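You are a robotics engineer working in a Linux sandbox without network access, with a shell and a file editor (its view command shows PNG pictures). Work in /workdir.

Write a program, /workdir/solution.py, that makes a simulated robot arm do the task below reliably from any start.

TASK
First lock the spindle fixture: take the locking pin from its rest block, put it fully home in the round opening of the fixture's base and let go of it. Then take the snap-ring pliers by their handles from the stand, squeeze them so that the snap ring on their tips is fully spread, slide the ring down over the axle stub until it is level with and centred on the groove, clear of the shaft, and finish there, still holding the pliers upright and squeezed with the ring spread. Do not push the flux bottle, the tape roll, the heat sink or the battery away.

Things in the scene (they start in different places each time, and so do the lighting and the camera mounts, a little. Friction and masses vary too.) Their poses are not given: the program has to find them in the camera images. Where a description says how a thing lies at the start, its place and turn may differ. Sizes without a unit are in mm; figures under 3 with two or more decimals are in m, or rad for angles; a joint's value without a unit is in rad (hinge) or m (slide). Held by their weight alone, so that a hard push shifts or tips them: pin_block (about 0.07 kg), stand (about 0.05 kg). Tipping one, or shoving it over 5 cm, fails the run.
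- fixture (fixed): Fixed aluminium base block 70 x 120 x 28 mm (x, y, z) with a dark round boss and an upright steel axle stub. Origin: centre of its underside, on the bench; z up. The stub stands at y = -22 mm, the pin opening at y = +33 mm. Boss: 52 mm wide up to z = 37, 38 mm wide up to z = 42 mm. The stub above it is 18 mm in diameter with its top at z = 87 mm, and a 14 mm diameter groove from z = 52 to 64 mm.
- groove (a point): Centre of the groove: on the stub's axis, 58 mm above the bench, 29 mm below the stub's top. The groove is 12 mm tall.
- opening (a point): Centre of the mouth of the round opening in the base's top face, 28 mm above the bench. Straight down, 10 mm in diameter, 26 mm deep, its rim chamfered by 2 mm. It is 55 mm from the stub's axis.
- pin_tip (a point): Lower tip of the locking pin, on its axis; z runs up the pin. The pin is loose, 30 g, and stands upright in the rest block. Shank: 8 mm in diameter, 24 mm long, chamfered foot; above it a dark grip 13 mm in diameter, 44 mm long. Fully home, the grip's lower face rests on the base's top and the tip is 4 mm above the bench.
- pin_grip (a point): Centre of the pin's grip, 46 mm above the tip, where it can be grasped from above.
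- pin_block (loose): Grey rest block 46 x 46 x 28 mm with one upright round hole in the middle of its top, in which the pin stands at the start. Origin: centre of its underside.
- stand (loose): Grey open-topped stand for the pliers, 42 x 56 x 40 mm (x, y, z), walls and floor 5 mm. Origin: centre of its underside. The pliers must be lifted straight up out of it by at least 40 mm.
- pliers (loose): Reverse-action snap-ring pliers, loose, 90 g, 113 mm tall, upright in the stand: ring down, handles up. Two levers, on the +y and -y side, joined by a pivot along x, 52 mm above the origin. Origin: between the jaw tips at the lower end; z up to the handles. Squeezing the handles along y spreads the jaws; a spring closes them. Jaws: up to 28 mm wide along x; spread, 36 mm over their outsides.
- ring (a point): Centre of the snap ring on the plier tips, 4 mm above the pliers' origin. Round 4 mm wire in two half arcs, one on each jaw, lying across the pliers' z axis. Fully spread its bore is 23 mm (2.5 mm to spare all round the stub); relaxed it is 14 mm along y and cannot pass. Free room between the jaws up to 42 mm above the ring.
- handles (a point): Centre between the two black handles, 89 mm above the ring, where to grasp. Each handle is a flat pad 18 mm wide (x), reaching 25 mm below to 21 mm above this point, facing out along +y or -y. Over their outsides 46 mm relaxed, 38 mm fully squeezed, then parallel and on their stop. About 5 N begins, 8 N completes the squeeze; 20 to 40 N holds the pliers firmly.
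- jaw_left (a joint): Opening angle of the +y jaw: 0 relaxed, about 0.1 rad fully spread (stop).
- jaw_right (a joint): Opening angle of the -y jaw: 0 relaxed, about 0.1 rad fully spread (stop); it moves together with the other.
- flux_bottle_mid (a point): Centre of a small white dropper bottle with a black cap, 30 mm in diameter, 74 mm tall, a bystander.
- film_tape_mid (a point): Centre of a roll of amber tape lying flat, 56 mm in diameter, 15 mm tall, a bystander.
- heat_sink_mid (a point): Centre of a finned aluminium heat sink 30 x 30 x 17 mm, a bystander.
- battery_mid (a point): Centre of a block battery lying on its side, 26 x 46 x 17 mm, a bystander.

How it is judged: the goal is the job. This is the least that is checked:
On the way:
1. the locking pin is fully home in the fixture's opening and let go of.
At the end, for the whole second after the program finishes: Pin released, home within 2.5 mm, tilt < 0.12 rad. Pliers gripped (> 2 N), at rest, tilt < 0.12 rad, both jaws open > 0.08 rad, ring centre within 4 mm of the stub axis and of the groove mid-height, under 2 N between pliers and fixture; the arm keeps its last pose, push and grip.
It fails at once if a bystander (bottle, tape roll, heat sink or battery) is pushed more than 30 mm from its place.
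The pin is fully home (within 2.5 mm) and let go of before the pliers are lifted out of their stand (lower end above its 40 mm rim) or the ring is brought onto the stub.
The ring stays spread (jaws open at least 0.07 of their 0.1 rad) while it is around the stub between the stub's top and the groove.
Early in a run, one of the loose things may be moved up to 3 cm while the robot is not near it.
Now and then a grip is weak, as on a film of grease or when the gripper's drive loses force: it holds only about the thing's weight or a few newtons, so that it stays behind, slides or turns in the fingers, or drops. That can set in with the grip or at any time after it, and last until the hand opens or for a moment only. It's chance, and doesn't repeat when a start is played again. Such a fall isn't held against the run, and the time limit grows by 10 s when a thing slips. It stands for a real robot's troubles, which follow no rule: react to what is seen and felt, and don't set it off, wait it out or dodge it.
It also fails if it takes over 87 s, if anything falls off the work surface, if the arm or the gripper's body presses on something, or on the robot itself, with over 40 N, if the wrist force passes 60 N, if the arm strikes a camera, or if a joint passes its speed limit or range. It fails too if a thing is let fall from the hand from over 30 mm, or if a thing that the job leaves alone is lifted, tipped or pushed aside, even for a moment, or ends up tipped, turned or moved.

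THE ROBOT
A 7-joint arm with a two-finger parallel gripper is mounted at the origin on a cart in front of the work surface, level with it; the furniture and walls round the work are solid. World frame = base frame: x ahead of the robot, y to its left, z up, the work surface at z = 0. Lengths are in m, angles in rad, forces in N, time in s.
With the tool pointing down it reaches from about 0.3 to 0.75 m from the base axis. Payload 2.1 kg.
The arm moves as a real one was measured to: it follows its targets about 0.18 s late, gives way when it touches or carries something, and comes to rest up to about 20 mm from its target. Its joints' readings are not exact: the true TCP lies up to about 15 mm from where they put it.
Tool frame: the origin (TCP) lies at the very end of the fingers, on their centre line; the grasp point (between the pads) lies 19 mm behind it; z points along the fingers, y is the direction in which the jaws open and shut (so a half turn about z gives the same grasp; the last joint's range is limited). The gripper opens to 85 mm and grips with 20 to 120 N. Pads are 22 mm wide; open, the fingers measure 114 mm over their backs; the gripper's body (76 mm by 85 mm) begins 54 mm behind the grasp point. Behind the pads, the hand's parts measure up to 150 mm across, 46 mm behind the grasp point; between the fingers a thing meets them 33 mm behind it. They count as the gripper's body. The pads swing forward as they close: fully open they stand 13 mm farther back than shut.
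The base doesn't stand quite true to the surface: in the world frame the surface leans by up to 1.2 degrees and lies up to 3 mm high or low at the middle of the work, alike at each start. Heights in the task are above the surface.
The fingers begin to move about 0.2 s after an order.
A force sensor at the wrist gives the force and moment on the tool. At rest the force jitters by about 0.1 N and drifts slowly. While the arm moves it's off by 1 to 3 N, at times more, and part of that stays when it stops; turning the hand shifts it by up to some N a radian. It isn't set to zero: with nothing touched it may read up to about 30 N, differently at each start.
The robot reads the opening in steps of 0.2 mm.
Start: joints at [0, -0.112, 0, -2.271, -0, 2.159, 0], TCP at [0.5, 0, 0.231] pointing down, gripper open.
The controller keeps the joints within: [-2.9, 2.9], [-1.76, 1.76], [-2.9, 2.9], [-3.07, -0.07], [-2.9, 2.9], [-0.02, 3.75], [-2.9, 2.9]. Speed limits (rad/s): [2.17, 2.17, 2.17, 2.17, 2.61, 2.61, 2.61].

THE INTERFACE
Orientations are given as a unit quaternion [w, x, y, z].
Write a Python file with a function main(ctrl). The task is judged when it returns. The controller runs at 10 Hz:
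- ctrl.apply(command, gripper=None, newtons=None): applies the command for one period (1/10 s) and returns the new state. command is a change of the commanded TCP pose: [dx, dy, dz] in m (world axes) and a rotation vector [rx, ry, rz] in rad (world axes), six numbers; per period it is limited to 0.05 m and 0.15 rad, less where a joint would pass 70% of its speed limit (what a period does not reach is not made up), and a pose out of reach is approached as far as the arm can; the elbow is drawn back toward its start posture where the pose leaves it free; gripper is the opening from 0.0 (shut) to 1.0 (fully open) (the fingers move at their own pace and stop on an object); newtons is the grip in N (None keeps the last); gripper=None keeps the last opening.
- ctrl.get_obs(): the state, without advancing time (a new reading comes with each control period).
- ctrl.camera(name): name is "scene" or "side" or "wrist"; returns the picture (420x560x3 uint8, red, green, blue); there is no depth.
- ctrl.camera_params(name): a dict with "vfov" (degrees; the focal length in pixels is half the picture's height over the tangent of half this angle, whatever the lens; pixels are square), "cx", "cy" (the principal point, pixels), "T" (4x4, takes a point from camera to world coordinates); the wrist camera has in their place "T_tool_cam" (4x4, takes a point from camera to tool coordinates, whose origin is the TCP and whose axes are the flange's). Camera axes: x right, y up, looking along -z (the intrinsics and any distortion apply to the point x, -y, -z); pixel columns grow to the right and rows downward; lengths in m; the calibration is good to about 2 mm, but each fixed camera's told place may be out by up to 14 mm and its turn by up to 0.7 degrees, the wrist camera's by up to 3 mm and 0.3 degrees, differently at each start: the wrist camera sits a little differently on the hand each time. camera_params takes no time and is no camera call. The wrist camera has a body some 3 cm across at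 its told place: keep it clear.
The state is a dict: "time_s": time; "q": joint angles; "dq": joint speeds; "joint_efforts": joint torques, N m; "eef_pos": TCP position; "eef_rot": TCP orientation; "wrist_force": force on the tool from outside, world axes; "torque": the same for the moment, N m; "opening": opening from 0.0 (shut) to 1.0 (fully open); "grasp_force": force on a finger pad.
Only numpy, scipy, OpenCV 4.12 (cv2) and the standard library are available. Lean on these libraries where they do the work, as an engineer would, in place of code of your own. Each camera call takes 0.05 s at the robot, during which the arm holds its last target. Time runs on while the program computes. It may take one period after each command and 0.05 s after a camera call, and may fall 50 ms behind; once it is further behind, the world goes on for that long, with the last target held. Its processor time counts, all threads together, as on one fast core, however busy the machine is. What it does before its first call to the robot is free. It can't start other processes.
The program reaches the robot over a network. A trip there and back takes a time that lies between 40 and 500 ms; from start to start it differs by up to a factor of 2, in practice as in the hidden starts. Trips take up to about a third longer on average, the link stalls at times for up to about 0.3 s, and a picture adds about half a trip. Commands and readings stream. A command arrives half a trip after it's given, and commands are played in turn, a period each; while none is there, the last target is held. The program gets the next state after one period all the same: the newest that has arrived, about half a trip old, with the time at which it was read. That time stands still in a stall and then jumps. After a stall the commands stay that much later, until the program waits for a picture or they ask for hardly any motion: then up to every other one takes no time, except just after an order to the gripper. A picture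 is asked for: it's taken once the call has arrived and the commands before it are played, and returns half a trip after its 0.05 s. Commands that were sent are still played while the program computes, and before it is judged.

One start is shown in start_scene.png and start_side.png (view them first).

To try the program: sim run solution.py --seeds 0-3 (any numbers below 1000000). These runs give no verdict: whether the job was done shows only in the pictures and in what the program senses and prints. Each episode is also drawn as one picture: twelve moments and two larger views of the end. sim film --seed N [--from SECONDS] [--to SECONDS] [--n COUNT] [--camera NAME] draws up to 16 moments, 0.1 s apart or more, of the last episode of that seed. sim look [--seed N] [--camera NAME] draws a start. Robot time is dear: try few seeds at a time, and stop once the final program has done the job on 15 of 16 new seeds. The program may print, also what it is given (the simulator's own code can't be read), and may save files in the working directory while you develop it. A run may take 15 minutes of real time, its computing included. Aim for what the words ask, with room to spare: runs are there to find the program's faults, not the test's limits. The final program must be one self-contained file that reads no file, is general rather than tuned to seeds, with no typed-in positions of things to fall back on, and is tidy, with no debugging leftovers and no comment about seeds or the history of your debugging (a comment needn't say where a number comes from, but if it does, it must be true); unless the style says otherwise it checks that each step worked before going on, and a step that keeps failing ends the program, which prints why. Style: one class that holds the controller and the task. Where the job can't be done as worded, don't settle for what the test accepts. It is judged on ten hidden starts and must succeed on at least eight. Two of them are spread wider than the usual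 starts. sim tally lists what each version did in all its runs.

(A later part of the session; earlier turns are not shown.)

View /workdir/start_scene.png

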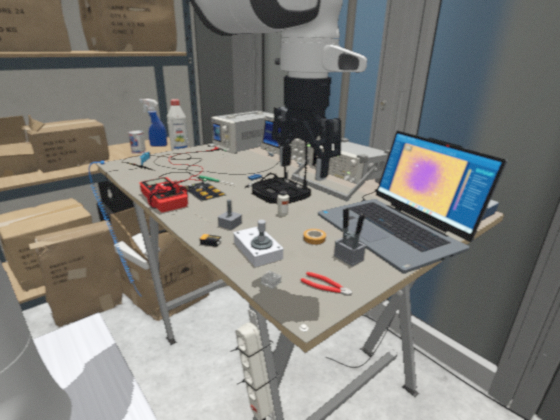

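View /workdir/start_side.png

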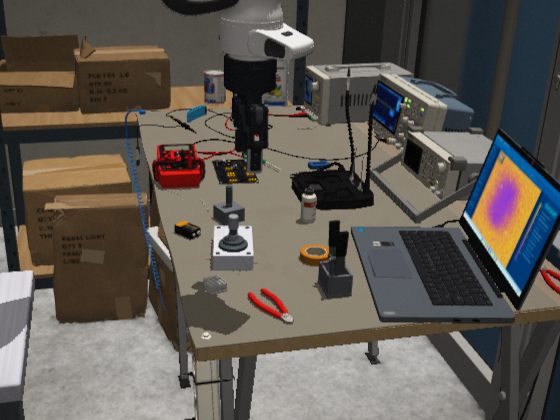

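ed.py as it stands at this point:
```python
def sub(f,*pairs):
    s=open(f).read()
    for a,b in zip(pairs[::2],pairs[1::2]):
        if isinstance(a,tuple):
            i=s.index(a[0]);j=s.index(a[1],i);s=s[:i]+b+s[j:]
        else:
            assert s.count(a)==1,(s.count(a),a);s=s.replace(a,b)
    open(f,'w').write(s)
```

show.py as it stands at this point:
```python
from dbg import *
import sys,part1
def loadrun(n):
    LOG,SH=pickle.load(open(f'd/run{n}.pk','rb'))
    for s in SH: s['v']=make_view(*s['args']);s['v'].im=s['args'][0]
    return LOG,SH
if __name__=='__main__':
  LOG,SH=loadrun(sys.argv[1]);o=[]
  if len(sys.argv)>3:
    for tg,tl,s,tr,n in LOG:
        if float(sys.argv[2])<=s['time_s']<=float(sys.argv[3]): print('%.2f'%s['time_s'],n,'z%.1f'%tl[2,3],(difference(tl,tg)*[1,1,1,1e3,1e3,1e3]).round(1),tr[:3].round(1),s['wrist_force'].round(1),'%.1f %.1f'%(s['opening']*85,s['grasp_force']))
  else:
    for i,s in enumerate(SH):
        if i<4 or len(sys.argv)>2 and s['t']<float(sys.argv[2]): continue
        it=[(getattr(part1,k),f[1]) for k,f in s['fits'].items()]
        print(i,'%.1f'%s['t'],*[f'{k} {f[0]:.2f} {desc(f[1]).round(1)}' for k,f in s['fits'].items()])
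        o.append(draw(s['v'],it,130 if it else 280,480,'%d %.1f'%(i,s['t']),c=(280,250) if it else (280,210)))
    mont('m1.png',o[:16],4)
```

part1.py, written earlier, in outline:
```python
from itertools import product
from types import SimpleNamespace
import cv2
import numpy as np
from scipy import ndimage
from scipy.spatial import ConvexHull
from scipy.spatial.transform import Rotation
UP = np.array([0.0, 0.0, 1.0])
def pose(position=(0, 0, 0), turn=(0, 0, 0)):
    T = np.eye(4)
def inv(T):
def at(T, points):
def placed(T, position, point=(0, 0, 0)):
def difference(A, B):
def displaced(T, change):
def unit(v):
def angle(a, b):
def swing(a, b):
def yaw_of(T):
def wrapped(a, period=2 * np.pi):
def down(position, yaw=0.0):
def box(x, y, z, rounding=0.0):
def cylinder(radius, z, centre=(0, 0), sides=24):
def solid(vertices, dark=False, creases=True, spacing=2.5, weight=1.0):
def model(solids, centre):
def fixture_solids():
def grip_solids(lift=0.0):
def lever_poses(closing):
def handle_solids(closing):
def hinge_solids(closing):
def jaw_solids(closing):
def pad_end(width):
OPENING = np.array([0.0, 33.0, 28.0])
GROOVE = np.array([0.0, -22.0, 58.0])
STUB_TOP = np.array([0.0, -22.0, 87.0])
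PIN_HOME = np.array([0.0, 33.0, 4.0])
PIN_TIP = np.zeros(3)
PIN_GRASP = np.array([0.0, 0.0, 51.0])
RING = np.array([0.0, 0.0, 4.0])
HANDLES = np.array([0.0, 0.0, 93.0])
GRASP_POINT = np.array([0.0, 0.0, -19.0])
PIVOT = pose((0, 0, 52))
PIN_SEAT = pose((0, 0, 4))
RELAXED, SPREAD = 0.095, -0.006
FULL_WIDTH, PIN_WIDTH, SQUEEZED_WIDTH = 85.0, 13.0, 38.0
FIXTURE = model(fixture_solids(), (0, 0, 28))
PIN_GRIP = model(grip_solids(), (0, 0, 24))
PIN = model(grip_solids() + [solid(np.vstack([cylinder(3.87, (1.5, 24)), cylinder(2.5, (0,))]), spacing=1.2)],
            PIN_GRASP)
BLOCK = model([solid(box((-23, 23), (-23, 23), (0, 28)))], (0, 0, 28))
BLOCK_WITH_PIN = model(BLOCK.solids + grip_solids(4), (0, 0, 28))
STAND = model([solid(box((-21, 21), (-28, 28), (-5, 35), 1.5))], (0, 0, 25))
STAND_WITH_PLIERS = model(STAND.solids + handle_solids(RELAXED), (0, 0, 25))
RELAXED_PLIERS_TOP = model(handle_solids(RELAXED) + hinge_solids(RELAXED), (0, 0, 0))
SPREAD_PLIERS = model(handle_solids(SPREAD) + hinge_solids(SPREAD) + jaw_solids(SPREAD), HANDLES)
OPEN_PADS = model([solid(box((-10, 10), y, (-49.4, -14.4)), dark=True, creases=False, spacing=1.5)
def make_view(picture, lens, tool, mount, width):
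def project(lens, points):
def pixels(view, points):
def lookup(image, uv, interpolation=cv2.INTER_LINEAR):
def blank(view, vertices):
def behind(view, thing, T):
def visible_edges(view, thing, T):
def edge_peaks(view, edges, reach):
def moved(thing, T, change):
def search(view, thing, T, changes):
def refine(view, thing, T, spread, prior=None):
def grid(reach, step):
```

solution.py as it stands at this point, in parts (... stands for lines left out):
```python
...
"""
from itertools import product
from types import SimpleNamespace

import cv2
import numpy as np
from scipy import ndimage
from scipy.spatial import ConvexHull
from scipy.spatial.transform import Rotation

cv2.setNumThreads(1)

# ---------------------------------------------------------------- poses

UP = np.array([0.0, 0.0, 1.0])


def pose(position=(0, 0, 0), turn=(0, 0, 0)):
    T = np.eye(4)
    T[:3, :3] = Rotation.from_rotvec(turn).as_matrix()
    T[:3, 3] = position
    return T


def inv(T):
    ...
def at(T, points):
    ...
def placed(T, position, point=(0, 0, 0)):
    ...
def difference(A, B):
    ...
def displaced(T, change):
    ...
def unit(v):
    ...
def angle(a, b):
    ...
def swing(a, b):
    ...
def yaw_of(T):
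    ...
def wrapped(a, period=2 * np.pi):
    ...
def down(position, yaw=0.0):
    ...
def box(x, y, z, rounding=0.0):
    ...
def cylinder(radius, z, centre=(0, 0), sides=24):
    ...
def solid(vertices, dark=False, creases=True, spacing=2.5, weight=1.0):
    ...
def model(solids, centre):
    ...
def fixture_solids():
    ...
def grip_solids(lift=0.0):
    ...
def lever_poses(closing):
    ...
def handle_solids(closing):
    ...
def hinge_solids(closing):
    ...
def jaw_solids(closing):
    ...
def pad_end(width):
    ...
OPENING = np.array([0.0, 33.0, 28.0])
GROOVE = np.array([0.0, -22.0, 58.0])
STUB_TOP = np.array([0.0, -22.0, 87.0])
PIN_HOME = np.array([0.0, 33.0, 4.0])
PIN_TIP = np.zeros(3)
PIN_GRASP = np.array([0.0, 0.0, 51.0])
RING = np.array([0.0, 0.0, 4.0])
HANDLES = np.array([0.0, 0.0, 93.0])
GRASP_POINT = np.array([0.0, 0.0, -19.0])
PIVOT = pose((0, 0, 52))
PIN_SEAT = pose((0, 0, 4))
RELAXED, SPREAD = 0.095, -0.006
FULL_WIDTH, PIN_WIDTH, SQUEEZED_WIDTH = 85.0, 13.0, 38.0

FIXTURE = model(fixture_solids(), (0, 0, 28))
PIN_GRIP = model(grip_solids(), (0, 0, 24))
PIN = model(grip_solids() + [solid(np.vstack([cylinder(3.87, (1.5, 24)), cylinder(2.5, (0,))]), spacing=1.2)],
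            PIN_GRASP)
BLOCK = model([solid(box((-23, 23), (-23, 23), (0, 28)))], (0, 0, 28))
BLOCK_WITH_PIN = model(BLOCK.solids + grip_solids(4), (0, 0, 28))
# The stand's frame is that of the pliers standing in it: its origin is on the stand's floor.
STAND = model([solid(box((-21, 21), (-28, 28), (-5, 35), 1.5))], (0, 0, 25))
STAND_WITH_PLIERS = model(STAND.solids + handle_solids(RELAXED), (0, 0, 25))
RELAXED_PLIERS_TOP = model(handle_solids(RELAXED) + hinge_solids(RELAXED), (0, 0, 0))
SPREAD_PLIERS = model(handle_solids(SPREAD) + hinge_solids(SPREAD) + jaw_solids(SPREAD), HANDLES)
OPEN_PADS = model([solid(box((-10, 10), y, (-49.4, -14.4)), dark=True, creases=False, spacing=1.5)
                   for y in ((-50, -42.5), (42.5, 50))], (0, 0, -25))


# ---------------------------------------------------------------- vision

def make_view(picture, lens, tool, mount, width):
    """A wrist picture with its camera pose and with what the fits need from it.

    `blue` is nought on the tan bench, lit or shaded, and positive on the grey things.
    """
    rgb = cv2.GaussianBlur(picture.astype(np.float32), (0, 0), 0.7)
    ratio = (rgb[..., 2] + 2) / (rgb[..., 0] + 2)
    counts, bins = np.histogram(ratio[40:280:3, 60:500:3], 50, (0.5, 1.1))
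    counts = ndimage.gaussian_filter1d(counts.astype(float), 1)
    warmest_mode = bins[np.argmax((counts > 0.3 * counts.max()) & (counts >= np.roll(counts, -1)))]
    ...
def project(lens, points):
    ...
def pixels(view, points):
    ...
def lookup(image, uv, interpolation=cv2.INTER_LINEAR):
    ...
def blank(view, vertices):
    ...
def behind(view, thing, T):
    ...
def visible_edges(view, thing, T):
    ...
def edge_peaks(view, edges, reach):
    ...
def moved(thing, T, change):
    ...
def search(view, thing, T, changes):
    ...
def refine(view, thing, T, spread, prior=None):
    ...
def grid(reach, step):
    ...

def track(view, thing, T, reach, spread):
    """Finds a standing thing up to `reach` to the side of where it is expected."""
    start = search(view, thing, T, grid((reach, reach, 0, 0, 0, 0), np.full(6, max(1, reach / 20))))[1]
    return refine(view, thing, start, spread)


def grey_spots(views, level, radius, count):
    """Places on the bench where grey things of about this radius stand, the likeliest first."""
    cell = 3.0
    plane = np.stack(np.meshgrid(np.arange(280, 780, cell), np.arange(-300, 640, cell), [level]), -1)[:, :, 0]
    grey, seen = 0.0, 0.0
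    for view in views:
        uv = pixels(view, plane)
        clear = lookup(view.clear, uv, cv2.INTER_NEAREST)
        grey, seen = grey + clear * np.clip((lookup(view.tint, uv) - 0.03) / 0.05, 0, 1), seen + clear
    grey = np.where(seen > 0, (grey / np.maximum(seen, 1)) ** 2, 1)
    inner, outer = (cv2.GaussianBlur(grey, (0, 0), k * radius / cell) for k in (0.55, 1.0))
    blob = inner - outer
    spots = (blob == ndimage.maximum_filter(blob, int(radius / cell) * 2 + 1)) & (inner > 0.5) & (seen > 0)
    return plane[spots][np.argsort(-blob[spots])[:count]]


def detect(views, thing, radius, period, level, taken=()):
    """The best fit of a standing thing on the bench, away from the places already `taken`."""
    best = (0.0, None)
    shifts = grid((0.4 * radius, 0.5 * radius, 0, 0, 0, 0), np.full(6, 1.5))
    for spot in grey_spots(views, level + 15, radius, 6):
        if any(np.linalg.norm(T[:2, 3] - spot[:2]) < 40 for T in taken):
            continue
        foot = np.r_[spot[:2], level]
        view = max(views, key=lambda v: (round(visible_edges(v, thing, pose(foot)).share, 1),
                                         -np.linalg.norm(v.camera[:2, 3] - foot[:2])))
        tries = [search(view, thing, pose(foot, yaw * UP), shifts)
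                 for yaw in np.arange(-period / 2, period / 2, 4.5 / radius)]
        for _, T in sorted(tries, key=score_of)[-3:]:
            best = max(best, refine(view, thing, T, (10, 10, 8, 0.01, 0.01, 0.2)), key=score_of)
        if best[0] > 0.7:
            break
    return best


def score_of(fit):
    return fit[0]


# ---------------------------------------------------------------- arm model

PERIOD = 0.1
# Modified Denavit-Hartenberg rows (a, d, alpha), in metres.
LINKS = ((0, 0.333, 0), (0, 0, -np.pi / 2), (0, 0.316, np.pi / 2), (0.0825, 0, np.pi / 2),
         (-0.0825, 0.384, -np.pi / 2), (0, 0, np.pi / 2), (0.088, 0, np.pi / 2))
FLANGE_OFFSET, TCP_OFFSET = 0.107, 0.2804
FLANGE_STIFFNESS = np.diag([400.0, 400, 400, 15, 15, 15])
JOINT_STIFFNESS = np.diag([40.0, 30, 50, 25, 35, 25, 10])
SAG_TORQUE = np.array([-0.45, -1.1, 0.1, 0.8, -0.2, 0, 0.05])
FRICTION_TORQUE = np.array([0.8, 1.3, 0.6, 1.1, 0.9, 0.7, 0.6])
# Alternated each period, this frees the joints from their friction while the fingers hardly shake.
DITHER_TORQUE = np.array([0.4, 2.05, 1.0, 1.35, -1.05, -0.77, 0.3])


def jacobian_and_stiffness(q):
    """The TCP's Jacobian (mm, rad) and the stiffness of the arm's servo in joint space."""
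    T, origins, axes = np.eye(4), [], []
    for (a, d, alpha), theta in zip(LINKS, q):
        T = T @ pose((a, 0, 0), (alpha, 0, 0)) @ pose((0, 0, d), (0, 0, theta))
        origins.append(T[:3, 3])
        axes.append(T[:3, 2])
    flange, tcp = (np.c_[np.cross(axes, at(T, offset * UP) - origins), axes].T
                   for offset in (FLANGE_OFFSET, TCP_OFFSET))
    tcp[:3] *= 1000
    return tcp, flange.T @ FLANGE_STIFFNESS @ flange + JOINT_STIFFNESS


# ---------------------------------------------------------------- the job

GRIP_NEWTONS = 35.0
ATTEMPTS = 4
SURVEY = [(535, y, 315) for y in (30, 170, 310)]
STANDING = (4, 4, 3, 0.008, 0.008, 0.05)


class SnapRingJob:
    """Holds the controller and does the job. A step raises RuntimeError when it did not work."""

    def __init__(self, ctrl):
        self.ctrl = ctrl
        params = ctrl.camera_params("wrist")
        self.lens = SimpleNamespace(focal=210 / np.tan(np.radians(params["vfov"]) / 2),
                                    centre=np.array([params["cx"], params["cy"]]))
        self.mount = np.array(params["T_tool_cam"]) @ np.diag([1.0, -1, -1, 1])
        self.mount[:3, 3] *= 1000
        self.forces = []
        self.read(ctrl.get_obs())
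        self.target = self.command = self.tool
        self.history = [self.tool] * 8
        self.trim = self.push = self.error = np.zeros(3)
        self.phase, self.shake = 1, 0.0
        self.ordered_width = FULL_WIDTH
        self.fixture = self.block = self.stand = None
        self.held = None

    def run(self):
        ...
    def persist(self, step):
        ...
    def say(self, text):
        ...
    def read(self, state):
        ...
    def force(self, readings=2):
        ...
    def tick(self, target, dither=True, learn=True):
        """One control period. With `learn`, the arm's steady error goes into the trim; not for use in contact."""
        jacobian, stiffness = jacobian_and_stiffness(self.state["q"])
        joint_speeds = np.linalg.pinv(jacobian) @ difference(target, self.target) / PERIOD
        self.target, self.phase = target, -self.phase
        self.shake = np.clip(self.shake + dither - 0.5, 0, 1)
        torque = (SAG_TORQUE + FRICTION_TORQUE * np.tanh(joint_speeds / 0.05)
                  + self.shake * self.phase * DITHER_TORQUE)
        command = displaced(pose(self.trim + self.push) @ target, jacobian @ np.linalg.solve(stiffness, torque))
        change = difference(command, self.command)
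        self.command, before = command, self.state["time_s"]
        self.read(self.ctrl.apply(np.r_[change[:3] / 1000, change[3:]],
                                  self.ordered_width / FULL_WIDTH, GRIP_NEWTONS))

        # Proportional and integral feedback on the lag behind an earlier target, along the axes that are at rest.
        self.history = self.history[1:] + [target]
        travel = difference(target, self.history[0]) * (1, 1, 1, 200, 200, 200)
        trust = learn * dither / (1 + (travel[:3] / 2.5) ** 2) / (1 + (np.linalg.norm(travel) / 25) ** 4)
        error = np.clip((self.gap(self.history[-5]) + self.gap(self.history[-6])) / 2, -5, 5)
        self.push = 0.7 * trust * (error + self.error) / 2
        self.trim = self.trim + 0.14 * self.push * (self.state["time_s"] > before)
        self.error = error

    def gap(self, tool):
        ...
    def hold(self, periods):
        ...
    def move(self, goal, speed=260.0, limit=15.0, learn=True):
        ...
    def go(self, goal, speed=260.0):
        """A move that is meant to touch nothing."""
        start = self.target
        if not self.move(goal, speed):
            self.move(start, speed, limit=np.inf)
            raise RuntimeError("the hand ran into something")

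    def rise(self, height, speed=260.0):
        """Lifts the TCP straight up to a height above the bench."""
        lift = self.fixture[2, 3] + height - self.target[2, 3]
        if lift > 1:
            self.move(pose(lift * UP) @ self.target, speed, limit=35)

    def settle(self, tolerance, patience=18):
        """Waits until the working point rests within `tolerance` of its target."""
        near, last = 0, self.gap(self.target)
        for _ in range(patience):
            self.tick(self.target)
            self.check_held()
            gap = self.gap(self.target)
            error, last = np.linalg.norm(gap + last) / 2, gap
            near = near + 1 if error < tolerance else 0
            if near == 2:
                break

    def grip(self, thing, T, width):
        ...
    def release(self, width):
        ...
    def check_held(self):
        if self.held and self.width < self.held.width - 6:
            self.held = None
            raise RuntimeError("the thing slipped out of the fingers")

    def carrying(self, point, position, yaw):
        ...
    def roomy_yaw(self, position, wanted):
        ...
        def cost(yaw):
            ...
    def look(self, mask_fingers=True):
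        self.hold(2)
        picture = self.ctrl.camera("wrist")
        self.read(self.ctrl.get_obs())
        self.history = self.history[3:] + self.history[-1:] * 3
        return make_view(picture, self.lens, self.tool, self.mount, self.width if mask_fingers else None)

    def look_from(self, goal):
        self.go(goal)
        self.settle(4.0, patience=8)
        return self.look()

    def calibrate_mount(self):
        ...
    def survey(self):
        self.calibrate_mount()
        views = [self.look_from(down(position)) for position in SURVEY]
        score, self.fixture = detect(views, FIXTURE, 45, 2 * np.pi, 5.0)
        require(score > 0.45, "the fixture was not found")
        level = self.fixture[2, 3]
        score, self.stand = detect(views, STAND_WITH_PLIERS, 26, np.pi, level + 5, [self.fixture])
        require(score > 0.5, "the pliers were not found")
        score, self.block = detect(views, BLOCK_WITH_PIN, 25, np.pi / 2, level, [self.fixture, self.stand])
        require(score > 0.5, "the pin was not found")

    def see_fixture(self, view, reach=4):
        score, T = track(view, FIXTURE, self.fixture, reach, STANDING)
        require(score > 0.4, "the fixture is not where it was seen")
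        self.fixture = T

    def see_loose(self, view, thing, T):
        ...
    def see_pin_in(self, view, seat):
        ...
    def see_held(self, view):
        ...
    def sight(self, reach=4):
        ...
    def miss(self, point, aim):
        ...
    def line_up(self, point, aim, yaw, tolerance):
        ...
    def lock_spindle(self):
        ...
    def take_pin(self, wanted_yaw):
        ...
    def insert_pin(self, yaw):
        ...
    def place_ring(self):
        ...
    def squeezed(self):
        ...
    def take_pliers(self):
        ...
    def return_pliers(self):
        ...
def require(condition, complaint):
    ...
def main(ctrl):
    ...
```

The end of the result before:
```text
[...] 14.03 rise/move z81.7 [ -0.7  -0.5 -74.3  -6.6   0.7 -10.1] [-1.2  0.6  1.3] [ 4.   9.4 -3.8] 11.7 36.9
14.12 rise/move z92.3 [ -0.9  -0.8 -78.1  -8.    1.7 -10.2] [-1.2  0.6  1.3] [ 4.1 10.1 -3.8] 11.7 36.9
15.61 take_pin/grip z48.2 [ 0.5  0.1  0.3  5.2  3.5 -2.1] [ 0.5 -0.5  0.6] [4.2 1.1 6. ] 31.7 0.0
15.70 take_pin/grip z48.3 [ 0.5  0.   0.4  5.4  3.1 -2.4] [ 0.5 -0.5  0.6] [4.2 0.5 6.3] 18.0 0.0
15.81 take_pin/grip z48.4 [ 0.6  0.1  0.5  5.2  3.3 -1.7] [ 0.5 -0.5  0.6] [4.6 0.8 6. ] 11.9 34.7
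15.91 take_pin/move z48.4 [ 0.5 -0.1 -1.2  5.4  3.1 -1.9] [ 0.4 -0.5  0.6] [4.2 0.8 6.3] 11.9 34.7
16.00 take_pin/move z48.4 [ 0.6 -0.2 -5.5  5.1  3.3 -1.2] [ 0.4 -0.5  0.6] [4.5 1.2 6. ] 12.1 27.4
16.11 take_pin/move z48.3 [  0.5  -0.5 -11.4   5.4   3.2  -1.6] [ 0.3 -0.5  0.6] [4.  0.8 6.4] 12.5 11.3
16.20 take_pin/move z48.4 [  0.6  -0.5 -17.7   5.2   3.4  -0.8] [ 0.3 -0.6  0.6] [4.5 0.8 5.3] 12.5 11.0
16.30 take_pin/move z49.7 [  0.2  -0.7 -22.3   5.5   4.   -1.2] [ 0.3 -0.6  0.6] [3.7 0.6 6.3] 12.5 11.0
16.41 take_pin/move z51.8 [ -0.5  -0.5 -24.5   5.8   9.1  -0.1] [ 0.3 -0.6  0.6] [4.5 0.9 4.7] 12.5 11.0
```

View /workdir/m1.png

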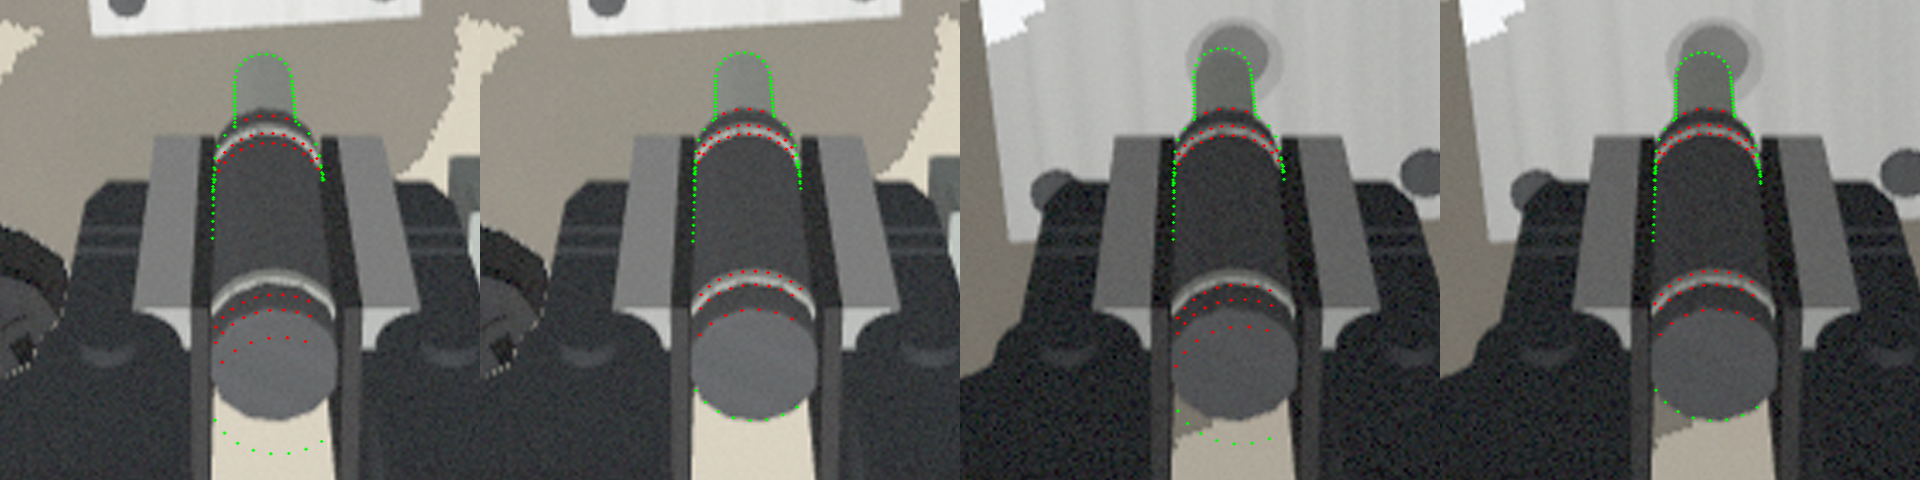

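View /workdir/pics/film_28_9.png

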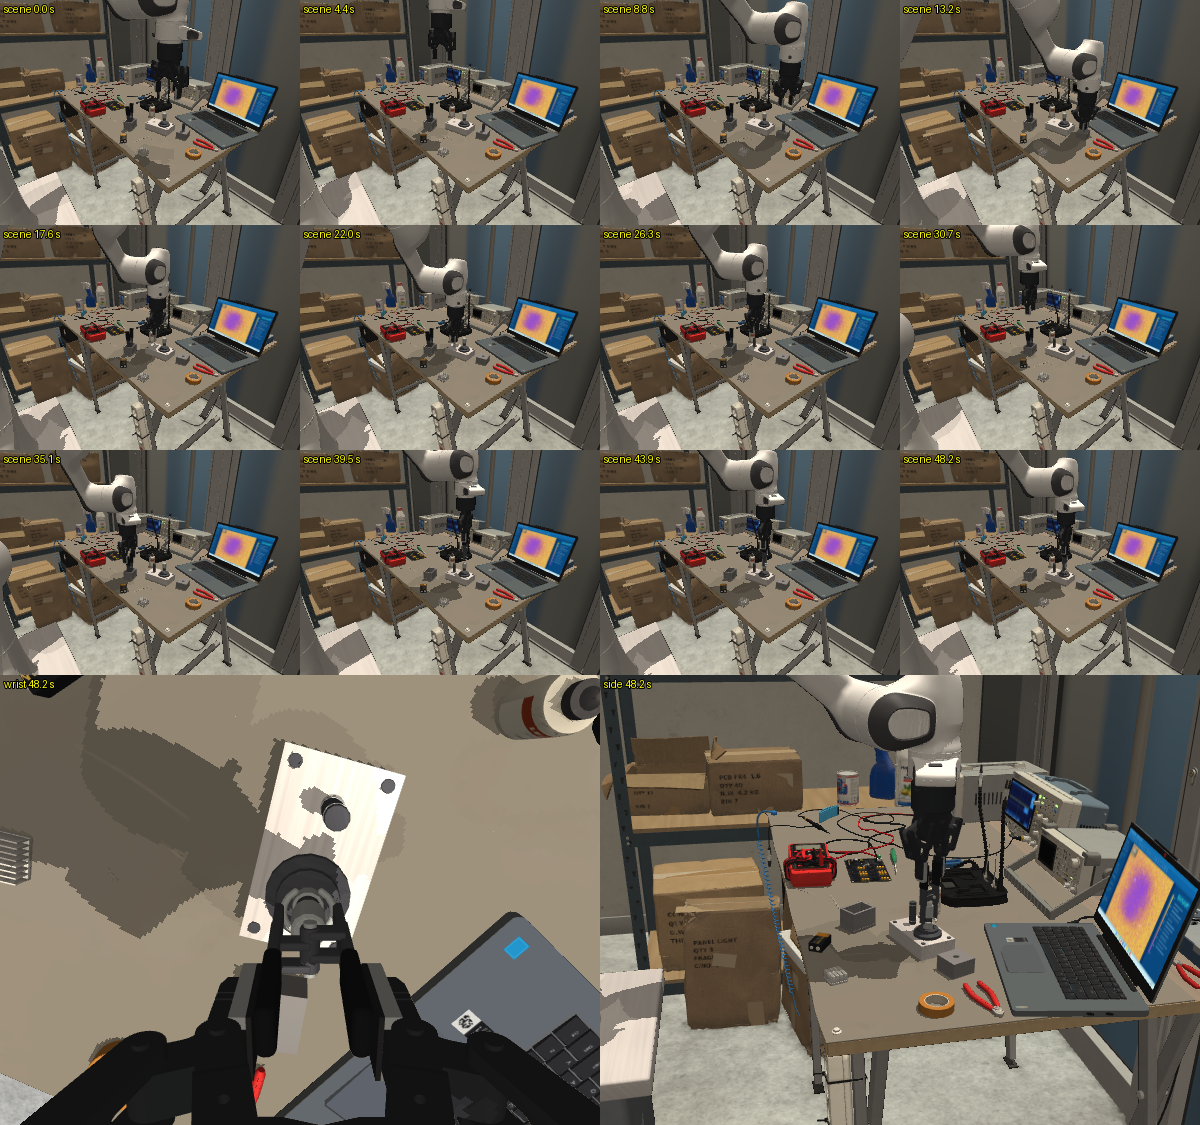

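```bash
cd /workdir; python3 - <<'E'
from ed import sub
sub('part1.py',('def grey_spots','def detect('),'''def bench_map(views, level, cell, evidence):
    """A level plane's points, the mean of `evidence(tint)` over the views that see each, and which are seen."""
    plane = np.stack(np.meshgrid(np.arange(280, 780, cell), np.arange(-300, 640, cell), [level]), -1)[:, :, 0]
    total, seen = 0.0, 0.0
    for view in views:
        uv = pixels(view, plane)
        clear = lookup(view.clear, uv, cv2.INTER_NEAREST)
        total, seen = total + clear * evidence(lookup(view.tint, uv)), seen + clear
    return plane, total / np.maximum(seen, 1), seen > 0


def greyness(tint):
    return np.clip((tint - 0.03) / 0.05, 0, 1)


def grey_spots(views, level, radius, count):
    """Places on the bench where grey things of about this radius stand, the likeliest first."""
    cell = 3.0
    plane, grey, seen = bench_map(views, level, cell, greyness)
    inner, outer = (cv2.GaussianBlur(np.where(seen, grey ** 2, 1), (0, 0), k * radius / cell) for k in (0.55, 1))
    blob = inner - outer
    spots = (blob == ndimage.maximum_filter(blob, int(radius / cell) * 2 + 1)) & (inner > 0.4) & seen
    return plane[spots][np.argsort(-blob[spots])[:count]]


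''','def score_of','''def fit_lying(view, thing, T):
    start = search(view, thing, T, grid((0, 9, 12, 0.12, 0, 0), (1, 1, 1.5, 0.04, 1, 1)))[1]
    return refine(view, thing, start, (3, 5, 5, 0.1, 0.03, 0.02))


def detect_lying(views, thing, level):
    """The best fit of a long thing that lies on the bench with its x axis pointing down."""
    best = (0.0, None)
    thickness, breadth, length = np.ptp(thing.edges[:, :3], axis=0)
    cell = 2.0
    plane, grey, _ = bench_map(views, level + 0.45 * thickness, cell, greyness)
    mask = cv2.morphologyEx((grey > 0.45).astype(np.uint8), cv2.MORPH_CLOSE, np.ones((3, 3), np.uint8))
    for contour in cv2.findContours(mask, cv2.RETR_LIST, cv2.CHAIN_APPROX_SIMPLE)[0]:
        outline = plane[contour[:, 0, 1], contour[:, 0, 0]]
        centre, size, degrees = cv2.minAreaRect(outline[:, :2].astype(np.float32))
        if not 0.55 * length < max(size) < 1.4 * length or min(size) > breadth + 20:
            continue
        heading = np.radians(degrees + 90 * (size[1] > size[0]))
        for view, end in product(views, (0, np.pi)):
            T = pose(turn=(heading + end) * UP) @ pose(turn=(0, np.pi / 2, 0))
            T = placed(T, (*centre, outline[0, 2]), length / 2 * UP)
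            if visible_edges(view, thing, T).share > 0.7:
                best = max(best, fit_lying(view, thing, T), key=score_of)
    return best


def clutter_points(views, level):
    """Points above the bench that may be inside something: no view shows bare bench behind them."""
    points = []
    for height in (10, 25, 45, 70):
        plane, covered, _ = bench_map(views, level + height, 7.0, lambda tint: np.abs(tint) > 0.06)
        points.append(plane[covered > 0.9])
    return np.vstack(points)


def score_of''','SPREAD_PLIERS = model','RELAXED_PLIERS = model(RELAXED_PLIERS_TOP.solids + jaw_solids(RELAXED), PIVOT[:3, 3])\nSPREAD_PLIERS = model')
sub('part2.py',('def jacobian_and_stiffness','# ---------------------------------------------------------------- the job'),'''JOINT_LIMITS = np.array([(-2.9, 2.9), (-1.76, 1.76), (-2.9, 2.9), (-3.07, -0.07),
                         (-2.9, 2.9), (-0.02, 3.75), (-2.9, 2.9)])
# Boxes in the tool frame, as x, y and z ranges: knuckles, finger links, body, camera, wrist.
HAND_BOXES = (((-18, 18), (-50, 50), (-55, -36)), ((-20, 20), (-72, 72), (-110, -55)),
              ((-42, 42), (-45, 45), (-190, -73)), ((-98, -40), (-20, 20), (-165, -125)),
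              ((-100, 100), (-100, 100), (-340, -215)))


def kinematics(q):
    """The TCP's pose and Jacobian (mm, rad), and the stiffness of the arm's servo in joint space."""
    T, origins, axes = np.eye(4), [], []
    for (a, d, alpha), theta in zip(LINKS, q):
        T = T @ pose((a, 0, 0), (alpha, 0, 0)) @ pose((0, 0, d), (0, 0, theta))
        origins.append(T[:3, 3])
        axes.append(T[:3, 2])
    flange, tcp = (np.c_[np.cross(axes, at(T, offset * UP) - origins), axes].T
                   for offset in (FLANGE_OFFSET, TCP_OFFSET))
    flange[:3] /= 1000
    return T @ pose(TCP_OFFSET * UP), tcp, flange.T @ FLANGE_STIFFNESS @ flange + JOINT_STIFFNESS


def reachable(q, *goals):
    """Whether straight moves through these poses keep the arm well inside its joints' ranges and its reach."""
    for goal in goals:
        for share in (*(1 / np.arange(12, 0, -1)), 1):
            tool, jacobian, _ = kinematics(q)
            q = q + share * np.linalg.pinv(jacobian) @ difference(goal, tool)
            if np.any(q < JOINT_LIMITS[:, 0] + 0.15) or np.any(q > JOINT_LIMITS[:, 1] - 0.15) or q[3] > -0.7:
                return False
    return True


def hand_room(tool, width, points):
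    """The least distance from the hand, opened to `width`, to any of the points; negative inside it."""
    boxes = np.array([((-11, 11), (-width / 2 - 10, width / 2 + 10), (-36, 0)), *HAND_BOXES])
    local = at(inv(tool), points)[:, None]
    return np.maximum(boxes[..., 0] - local, local - boxes[..., 1]).max(2).min()


''',('# Modified Denavit','FLANGE_STIFFNESS ='),'''# Modified Denavit-Hartenberg rows (a, d, alpha).
LINKS = ((0, 333, 0), (0, 0, -np.pi / 2), (0, 316, np.pi / 2), (82.5, 0, np.pi / 2),
         (-82.5, 384, -np.pi / 2), (0, 0, np.pi / 2), (88, 0, np.pi / 2))
FLANGE_OFFSET, TCP_OFFSET = 107.0, 280.4
# Stiffnesses are in N/m and N m/rad, torques in N m.
''','-0.77, 0.3])\n\n\n','-0.77, 0.3])\n',
'jacobian, stiffness = jacobian_and_stiffness(','_, jacobian, stiffness = kinematics(',
'ATTEMPTS = 4','ATTEMPTS = 5',
'        self.held = None\n\n    def run','''        self.clutter = np.empty((0, 3))
        self.held = None
        self.free_force = self.force()
        self.skew, self.seen_from = np.zeros(3), self.tool

    def run''',
('    def move(','    def go('),'''    def move(self, goal, speed=260.0, limit=15.0, learn=True, until=lambda: False):
        """A smooth straight move. It returns False, cut short, on `until` or on a force change over `limit`."""
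        start, rest = self.target, self.force(4)
        path = difference(goal, start)
        distance, turn = np.linalg.norm(path[:3]), np.linalg.norm(path[3:])
        joint_travel = np.abs(np.linalg.pinv(kinematics(self.state["q"])[1]) @ path).max()
        briskness = 100 if self.held and not self.firm() else 250
        duration = max(distance / speed, turn / 0.85, joint_travel / 0.95, np.sqrt(distance / briskness))
        periods = max(1, int(np.ceil(duration / PERIOD)))
        slow = distance + 300 * turn < 8 * periods
        for u in np.arange(1, periods + 1) / periods:
            self.tick(displaced(start, path * u * u * (3 - 2 * u)), slow, learn)
            self.check_held()
            if until() or np.linalg.norm(self.force() - rest) > limit + 4 * turn:
                return False
        return True

''')
s=open('part2.py').read()
s=s[:s.index('    def rise(')]+'''    def rise(self, height, speed=260.0):
        """Lifts the TCP, or the lower end of what it holds, straight up to a height above the bench."""
        lowest = self.target @ self.held.pose if self.held else self.target
        lift = self.fixture[2, 3] + height - lowest[2, 3]
        if lift > 5:
            require(self.move(pose(lift * UP) @ self.target, speed, limit=30), "the hand is caught on something")

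'''+s[s.index('    def settle('):s.index('    def grip(')]+'''    def obstacles(self, above):
        """Points of the things around that are more than this high."""
        points = np.vstack([at(self.fixture, FIXTURE.edges[::3, :3]), at(self.block, BLOCK.edges[::2, :3]),
                            at(self.stand, STAND_WITH_PLIERS.edges[::6, :3]), self.clutter])
        return points[points[:, 2] > self.fixture[2, 3] + above]

    def best_yaw(self, tool_at, wanted):
        """A turn near `wanted` at which the arm reaches `tool_at(turn)` and the hand has room there."""
        points = self.obstacles(above=45)
        options = [(yaw, hand_room(tool_at(yaw), 40, points)) for yaw in np.linspace(-2, 2, 41)]
        options.sort(key=lambda option: 3 * wrapped(option[0] - wanted) ** 2 + option[0] ** 2 - min(option[1], 25))
        for yaw, room in options:
            if room > 0 and reachable(self.state["q"], pose(100 * UP) @ tool_at(yaw), tool_at(yaw)):
                return yaw
        raise RuntimeError("there is no room for the hand")

    # ------------------------------------------------------------ holding

    def grip(self, thing, T, width):
        """Closes the fingers on a thing of this width whose pose is T."""
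        self.ordered_width = 0.0
        for _ in range(14):
            self.tick(self.target, learn=False)
            if abs(self.width - width) < 3 and self.state["grasp_force"] > 0.8 * GRIP_NEWTONS:
                self.held = SimpleNamespace(thing=thing, width=width, pose=inv(self.tool) @ T,
                                            score=None, sliding=False)
                return
        found = f"{self.width:.1f} mm, {self.state['grasp_force']:.1f} N"
        self.release(width + 28)
        raise RuntimeError(f"the grip is not right ({found})")

    def release(self, width):
        self.held, self.ordered_width = None, width
        for _ in range(20):
            self.tick(self.target, learn=False)
            if self.width > width - 4:
                return
        raise RuntimeError("the fingers did not open")

    def firm(self):
        return self.state["grasp_force"] > 0.8 * GRIP_NEWTONS and not self.held.sliding

    def check_held(self):
        if self.held and self.width < self.held.width - 7:
            self.held = None
            raise RuntimeError("the thing slipped out of the fingers")

    def draw_out(self, depth):
        """Lifts the held thing out of its holder. If the grip weakens while it is still in, sets it down again."""
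        seat = self.target
        if not self.move(pose((depth + 8) * UP) @ seat, 40, limit=8,
                         until=lambda: not self.firm() and self.target[2, 3] - seat[2, 3] < depth - 3):
            self.move(seat, 60, learn=False)
            self.hold(3)
            self.release(self.held.width + 28)
            raise RuntimeError("the grip weakened or the thing stuck, so it was set down again")

    def carrying(self, point, position, yaw):
        """The tool pose that holds the thing square to the bench, with its `point` at a `position` just seen."""
        tool = down((0, 0, 0), yaw)
        tool = swing((tool @ self.held.pose)[:3, 2], self.fixture[:3, 2]) @ tool
        tool = placed(tool, position, at(self.held.pose, point))
        return pose(self.skew * (tool[2, 3] - self.seen_from[2, 3])) @ tool

    def lift_clear(self, height):
        """Raises the held thing's lower end to a height, allowing for any slip in the fingers."""
        self.rise(height)
        self.see_held(self.look())
        self.rise(height)

    def miss(self, point, holder, aim):
        """Where a point of the held thing is from a point of a holder, in the holder's axes."""
        return at(inv(holder) @ self.tool @ self.held.pose, point) - aim

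    def line_up(self, point, holder, see_holder, aim, yaw, tolerance):
        """Brings a point of the held thing to a point of a holder, until a picture confirms it."""
        for _ in range(4):
            require(self.move(self.carrying(point, at(holder, aim), yaw), 90, limit=8),
                    "the thing touched something on the way")
            self.settle(0.6 * tolerance)
            holder = see_holder(self.see_held(self.look()))
            if np.linalg.norm(self.miss(point, holder, aim) * (1, 1, 0.6 * self.firm())) < tolerance:
                return
        raise RuntimeError("the thing could not be lined up")

    def pick_up_fallen(self, loose_thing, held_thing, grasp, width):
        """Finds a thing lying on the bench and grips it at 45 degrees, so that the hand can turn it upright."""
        self.ordered_width = FULL_WIDTH
        views = [self.look_from(down(position)) for position in SURVEY]
        for thing, T in ((FIXTURE, self.fixture), (BLOCK, self.block), (STAND, self.stand)):
            views = [behind(view, thing, T) for view in views]
        score, T = detect_lying(views, loose_thing, self.fixture[2, 3])
        require(score > 0.35, "the fallen thing was not found lying free on the bench")
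        self.clutter = clutter_points([behind(view, loose_thing, T) for view in views], self.fixture[2, 3])
        self.clutter = self.clutter[KDTree(at(T, loose_thing.edges[:, :3])).query(self.clutter)[0] > 12]

        def grasp_pose():
            tool = down((0, 0, 0), np.arctan2(T[1, 2], T[0, 2])) @ pose(turn=(0, -np.pi / 4, 0))
            underside = at(T, grasp) - (min(width / 2, 9) - 1) * UP
            return placed(tool, underside, (11, 0, pad_end(width)))

        above = pose(130 * UP) @ grasp_pose()
        self.ordered_width = width + 24
        require(hand_room(grasp_pose(), self.ordered_width, self.obstacles(above=5)) > 2
                and reachable(self.state["q"], above, grasp_pose()), "the fallen thing cannot be reached")
        self.go(above)
        for height in (70, 20):
            score, T = fit_lying(self.look_from(pose(height * UP) @ grasp_pose()), loose_thing, T)
            require(score > 0.3, "the fallen thing is not where it was seen")
        self.go(grasp_pose(), 30)
        self.settle(1.0, patience=8)
        self.grip(held_thing, T, width)

    # ------------------------------------------------------------ looking

    def look(self, mask_fingers=True):
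        self.hold(2)
        picture = self.ctrl.camera("wrist")
        self.read(self.ctrl.get_obs())
        self.history = self.history[3:] + self.history[-1:] * 3
        self.seen_from = self.tool
        return make_view(picture, self.lens, self.tool, self.mount, self.width if mask_fingers else None)

'''+s[s.index('    def look_from('):s.index('    def see_fixture(')]+'''    def see_fixture(self, view):
        self.fixture = find_again(view, FIXTURE, self.fixture, "the fixture")
        return self.fixture

    def see_empty_stand(self, view):
        self.stand = find_again(view, STAND, self.stand, "the stand")
        return self.stand

    def see_held(self, view):
        """Measures how the thing sits in the fingers. Returns the view of what lies behind it."""
        self.check_held()
        held, before = self.held, view.tool @ self.held.pose
        spread = (2, 1.5, 2, 0.03, 0.06, 0.05)
        fit = refine(view, held.thing, before, spread)
        if held.score is None or fit[0] < 0.8 * held.score:
            starts = [moved(held.thing, before, np.r_[0, 0, -slide, pitch * held.pose[1, :3]])
                      for slide in (-7, 0, 7, 14, 21, 28) for pitch in (-0.24, 0, 0.24)]
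            shifts = grid((4, 1, 0, 0, 0.12, 0), (1, 1, 1, 1, 0.03, 1))
            for _, T in sorted((search(view, held.thing, T, shifts) for T in starts), key=score_of)[-3:]:
                fit = max(fit, refine(view, held.thing, T, spread), key=score_of)
        require(fit[0] > 0.3, "the thing in the fingers was not made out")
        slip = np.linalg.norm(fit[1][:3, 3] - before[:3, 3])
        held.sliding = held.score is not None and slip > 2.5
        if held.sliding or slip > 6:
            self.say(f"the thing has moved {slip:.1f} mm in the fingers")
        held.score, held.pose = fit[0], inv(view.tool) @ fit[1]
        return behind(view, held.thing, fit[1])

    # ------------------------------------------------------------ the pin

    def lock_spindle(self):
        if not self.held:
            over_opening = np.linalg.norm((self.tool[:3, 3] - at(self.fixture, OPENING + 50 * UP)) / (1, 1, 4)) < 25
            if over_opening and self.pin_is_home():
                return
            self.take_pin()
        self.lift_clear(133)
        yaw = self.best_yaw(lambda turn: self.carrying(PIN_TIP, at(self.fixture, PIN_HOME), turn),
                            yaw_of(self.fixture) + np.pi / 2)
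        high = self.look_from(self.carrying(PIN_TIP, at(self.fixture, OPENING + 105 * UP), yaw))
        opening = at(self.see_fixture(self.see_held(high)), OPENING)
        self.line_up(PIN_TIP, self.fixture, self.see_fixture, OPENING + 7 * UP, yaw, 1.2)
        # Errors in the joints' readings make a fixed thing seem to shift sideways as the hand comes down.
        shift = (at(self.fixture, OPENING) - opening) * (1, 1, 0)
        self.skew = np.clip(shift / (self.tool[2, 3] - high.tool[2, 3]), -0.03, 0.03)
        self.insert_pin(yaw)
        self.release(36)
        require(self.pin_is_home(), "the pin is not home")

    def take_pin(self):
        self.ordered_width = 40.0
        self.rise(150)
        for height in (150, 92):
            yaw = self.best_yaw(lambda turn: down(at(self.block, 36 * UP), turn), yaw_of(self.fixture) + np.pi / 2)
            view = self.look_from(down(at(self.block, height * UP), yaw))
            self.block = find_again(view, BLOCK, self.block, "the pin's block")
            pin = seated_pin(view, self.block @ PIN_SEAT)
            if pin is None:
                self.rise(150)
                return self.pick_up_fallen(PIN, PIN, PIN_GRASP, PIN_WIDTH)
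        self.go(placed(down((0, 0, 0), yaw), at(pin, PIN_GRASP), GRASP_POINT), 70)
        self.settle(1.0)
        self.grip(PIN, pin @ pose(turn=(yaw - yaw_of(pin)) * UP), PIN_WIDTH)
        self.draw_out(24)

    def insert_pin(self, yaw):
        """Lowers the pin into the opening and presses lightly until its grip rests on the base."""
        rest = self.force(4)
        self.move(self.carrying(PIN_TIP, at(self.fixture, PIN_HOME), yaw), 20, limit=14, learn=False)
        for _ in range(22):
            if self.force(4)[2] - rest[2] > 3.5:
                break
            self.tick(pose(-0.6 * UP) @ self.target, learn=False)
        self.move(pose((self.tool[2, 3] - self.target[2, 3] - 2) * UP) @ self.target, learn=False)
        short = self.miss(PIN_TIP, self.see_fixture(self.see_held(self.look())), PIN_HOME)[2]
        # Once most of the shank is in, the pin drops home by itself; that is checked after letting go.
        require(short < 8, f"the pin stopped {short:.1f} mm short of home")

    def pin_is_home(self):
        self.ordered_width = 40.0
        self.rise(100, 120)
        view = self.look_from(down(at(self.fixture, OPENING + 75 * UP), yaw_of(self.target)))
        self.see_fixture(behind(view, PIN_GRIP, self.fixture @ pose(PIN_HOME)))
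        pin = seated_pin(view, self.fixture @ pose(PIN_HOME))
        if pin is None or (inv(self.fixture) @ pin)[2, 3] > PIN_HOME[2] + 2:
            return False
        self.say("the pin is home and let go of")
        return True

    # ------------------------------------------------------------ the ring

    def place_ring(self):
        if not self.ring_at_groove():
            self.thread_ring()
        elif not self.squeezed() or self.held.sliding:
            self.regrip_on_stub()
        self.line_up(RING, self.fixture, self.see_fixture, GROOVE, yaw_of(self.target), 1.0)
        self.hold(3)
        miss = self.miss(RING, self.see_fixture(self.see_held(self.look())), GROOVE)
        require(self.squeezed() and not self.held.sliding, "the grip on the pliers has weakened")
        require(np.abs(miss).max() < 1.5, "the ring is not centred on the groove")
        require(np.linalg.norm(self.force(4) - self.free_force) < 2, "the pliers press on the fixture")

    def squeezed(self):
        return self.width < SQUEEZED_WIDTH + 0.5

    def ring_at_groove(self):
        """Whether the ring is round the stub and no higher than the groove."""
        if not self.held:
            return False
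        miss = self.miss(RING, self.fixture, GROOVE)
        return np.linalg.norm(miss[:2]) < 8 and miss[2] < 6

    def thread_ring(self):
        """Fetches the pliers and slides the spread ring down the stub."""
        if self.held:
            self.rise(STUB_TOP[2] + 8, 25)
            if not self.firm():
                self.return_pliers()
        if not self.held:
            self.take_pliers()
        self.lift_clear(110)
        # Turned further than this, the hand would hide most of the fixture from the camera.
        wanted = yaw_of(self.target) - np.clip(wrapped(yaw_of(self.target) - yaw_of(self.fixture)) - 0.3, 0, 1.3)
        yaw = self.best_yaw(lambda turn: self.carrying(RING, at(self.fixture, GROOVE), turn), wanted)
        require(self.firm(), "the grip on the pliers has weakened")
        self.see_fixture(self.see_held(self.look_from(self.carrying(RING, at(self.fixture, STUB_TOP + 30 * UP), yaw))))
        self.line_up(RING, self.fixture, self.see_fixture, STUB_TOP + 8 * UP, yaw, 0.8)
        require(self.firm() and self.squeezed(), "the grip on the pliers has weakened")
        self.free_force = self.force(4)
        require(self.move(self.carrying(RING, at(self.fixture, GROOVE), yaw), 18, limit=4),
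                "the ring caught on the stub")

    def take_pliers(self):
        self.ordered_width = 70.0
        self.rise(150)
        for height in (185, 135):
            yaw = wrapped(yaw_of(self.stand), np.pi)
            view = self.look_from(down(at(self.stand, height * UP), yaw))
            pliers = standing_pliers(view, self.see_empty_stand(view))
            if pliers is None:
                return self.pick_up_fallen(RELAXED_PLIERS, SPREAD_PLIERS, HANDLES, SQUEEZED_WIDTH)
        tool = swing(UP, pliers[:3, 2]) @ down((0, 0, 0), yaw + wrapped(yaw_of(pliers) - yaw, np.pi))
        self.go(placed(tool, at(pliers, HANDLES), GRASP_POINT), 70)
        self.settle(1.0)
        self.grip(SPREAD_PLIERS, pliers, SQUEEZED_WIDTH)
        self.draw_out(35)

    def return_pliers(self):
        """Stands the pliers back in their stand, so that they can be gripped afresh."""
        self.lift_clear(100)
        yaw = wrapped(yaw_of(self.stand), np.pi)
        view = self.look_from(self.carrying(RING, at(self.stand, 100 * UP), yaw))
        self.line_up(RING, self.see_empty_stand(self.see_held(view)), self.see_empty_stand, 48 * UP, yaw, 1.6)
        self.move(self.carrying(RING, at(self.stand, RING), yaw), 35, limit=5, learn=False)
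        self.see_held(self.look())
        require(self.miss(RING, self.stand, RING)[2] < 12, "the pliers did not go back into their stand")
        self.release(70)

    def regrip_on_stub(self):
        """Rests the pliers on the fixture, with the ring no higher than the groove, and grips them afresh."""
        self.move(self.carrying(RING, at(self.fixture, GROOVE - 12 * UP), yaw_of(self.target)), 15, 4, learn=False)
        self.see_held(self.look())
        pliers = self.tool @ self.held.pose
        self.release(60)
        self.go(placed(self.target, at(pliers, HANDLES), GRASP_POINT), 40)
        self.settle(1.5, patience=8)
        self.grip(SPREAD_PLIERS, pliers, SQUEEZED_WIDTH)
        self.see_fixture(self.see_held(self.look()))


def main(ctrl):
    SnapRingJob(ctrl).run()
'''
open('part2.py','w').write(s.replace('see_empty_stand','see_stand'))
sub('part1.py','import ConvexHull','import ConvexHull, KDTree','def bench_map','''def find_again(view, thing, T, name):
    """The pose of a standing thing, which may have been moved a few cm since it was seen at T."""
    fit = track(view, thing, T, 12, STANDING)
    if fit[0] < 0.55:
        for turn in np.linspace(-0.6, 0.6, 9):
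            fit = max(fit, track(view, thing, T @ pose(turn=turn * UP), 42, STANDING), key=score_of)
    require(fit[0] > 0.35, f"{name} is not near where it was seen")
    return fit[1]


def seated_pin(view, seat):
    """The pin's pose if it stands in this seat, else None."""
    start = search(view, PIN_GRIP, seat, grid((1, 1, 0, 0.06, 0.06, 0), (0.5, 0.5, 1, 0.015, 0.015, 1)))[1]
    score, T = refine(view, PIN_GRIP, start, (0.6, 0.6, 1, 0.03, 0.03, 0.001), prior=seat)
    return T if score > 0.4 else None


def standing_pliers(view, stand):
    """The pliers' pose if they stand or lean in the stand, else None."""
    start = search(view, RELAXED_PLIERS_TOP, stand, grid((2, 6, 0, 0.2, 0.2, 0), (2, 2, 1, 0.02, 0.02, 1)))[1]
    score, T = max((refine(view, RELAXED_PLIERS_TOP, T, (1, 2, 0.7, 0.03, 0.03, 0.1)) for T in (stand, start)),
                   key=score_of)
    return T if score > 0.35 else None


def bench_map''','# ---------------------------------------------------------------- vision\n','''# ---------------------------------------------------------------- vision

# How far a standing thing's pose (mm, rad) may stray from the last one in a fit.
STANDING = (4, 4, 3, 0.008, 0.008, 0.05)

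''','cv2.setNumThreads(1)\n','''cv2.setNumThreads(1)


def require(condition, complaint):
    if not condition:
        raise RuntimeError(complaint)

''')
sub('part2.py','STANDING = (4, 4, 3, 0.008, 0.008, 0.05)\n','')
E
cat part1.py part2.py > solution.py; cat > t6.py <<'E'
from show import *
import part1
rng=np.random.default_rng(0);last=[]
_r=part1.refine
def rf(*a,**k): r=_r(*a,**k);last.append(r[0]);return r
part1.refine=rf
def sc(f,*a):
    last.clear();r=f(*a);return r,max(last)
for n in range(3,12):
    LOG,SH=loadrun(n)
    for s in SH[4:]:
        for k,m in(('BLOCK_WITH_PIN',BLOCK),('STAND_WITH_PLIERS',STAND)):
            if k in s['fits']:
                T=s['fits'][k][1];v=s['v'];err=[];t=time.process_time()
                U,s0=sc(find_again,v,m,T,'')
                for j in range(12):
                    a=rng.uniform(0,7);W=find_again(v,m,T@pose(np.r_[np.cos(a),np.sin(a),0]*rng.uniform(8,36),UP*rng.uniform(-.3,.3)),'');err.append(np.linalg.norm(W[:3,3]-T[:3,3]))
                f=(lambda T:sc(seated_pin,v,T@PIN_SEAT)) if m is BLOCK else (lambda T:sc(standing_pliers,v,T))
                P,s1=f(U)
                print(n,k[:5],'%.2f'%s0,desc(inv(T)@U).round(1),'max err %.1f'%max(err),'in %.2f, off %.2f'%(s1,max(f(U@pose(d))[1] for d in((0,14,0),(-14,0,0),(0,-30,0)))),None if P is None else desc(inv(T)@P).round(1),'%.2f'%((time.process_time()-t)/13))
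E
python3 t6.py
```

```text
3 BLOCK 0.79 [-0.1 -0.3  0.7  1.6  5.   0.1] max err 1.4 in 0.59, off 0.25 [  0.5   1.9   5.5 -11.3 -43.3   0.1] 0.09
3 BLOCK 0.78 [-0.1 -0.2  0.6  3.8 -1.9  0. ] max err 0.6 in 0.56, off 0.13 [-0.1  0.2  3.3  3.2 -0.5  0. ] 0.06
Traceback (most recent call last):
  File "/workdir/t6.py", line 17, in <module>
    a=rng.uniform(0,7);W=find_again(v,m,T@pose(np.r_[np.cos(a),np.sin(a),0]*rng.uniform(8,36),UP*rng.uniform(-.3,.3)),'');err.append(np.linalg.norm(W[:3,3]-T[:3,3]))
                         ~~~~~~~~~~^^^^^^^^^^^^^^^^^^^^^^^^^^^^^^^^^^^^^^^^^^^^^^^^^^^^^^^^^^^^^^^^^^^^^^^^^^^^^^^^^^^^^^
  File "/workdir/part1.py", line 386, in find_again
    require(fit[0] > 0.35, f"{name} is not near where it was seen")
    ~~~~~~~^^^^^^^^^^^^^^^^^^^^^^^^^^^^^^^^^^^^^^^^^^^^^^^^^^^^^^^^
  File "/workdir/part1.py", line 21, in require
    raise RuntimeError(complaint)
RuntimeError:  is not near where it was seen
```

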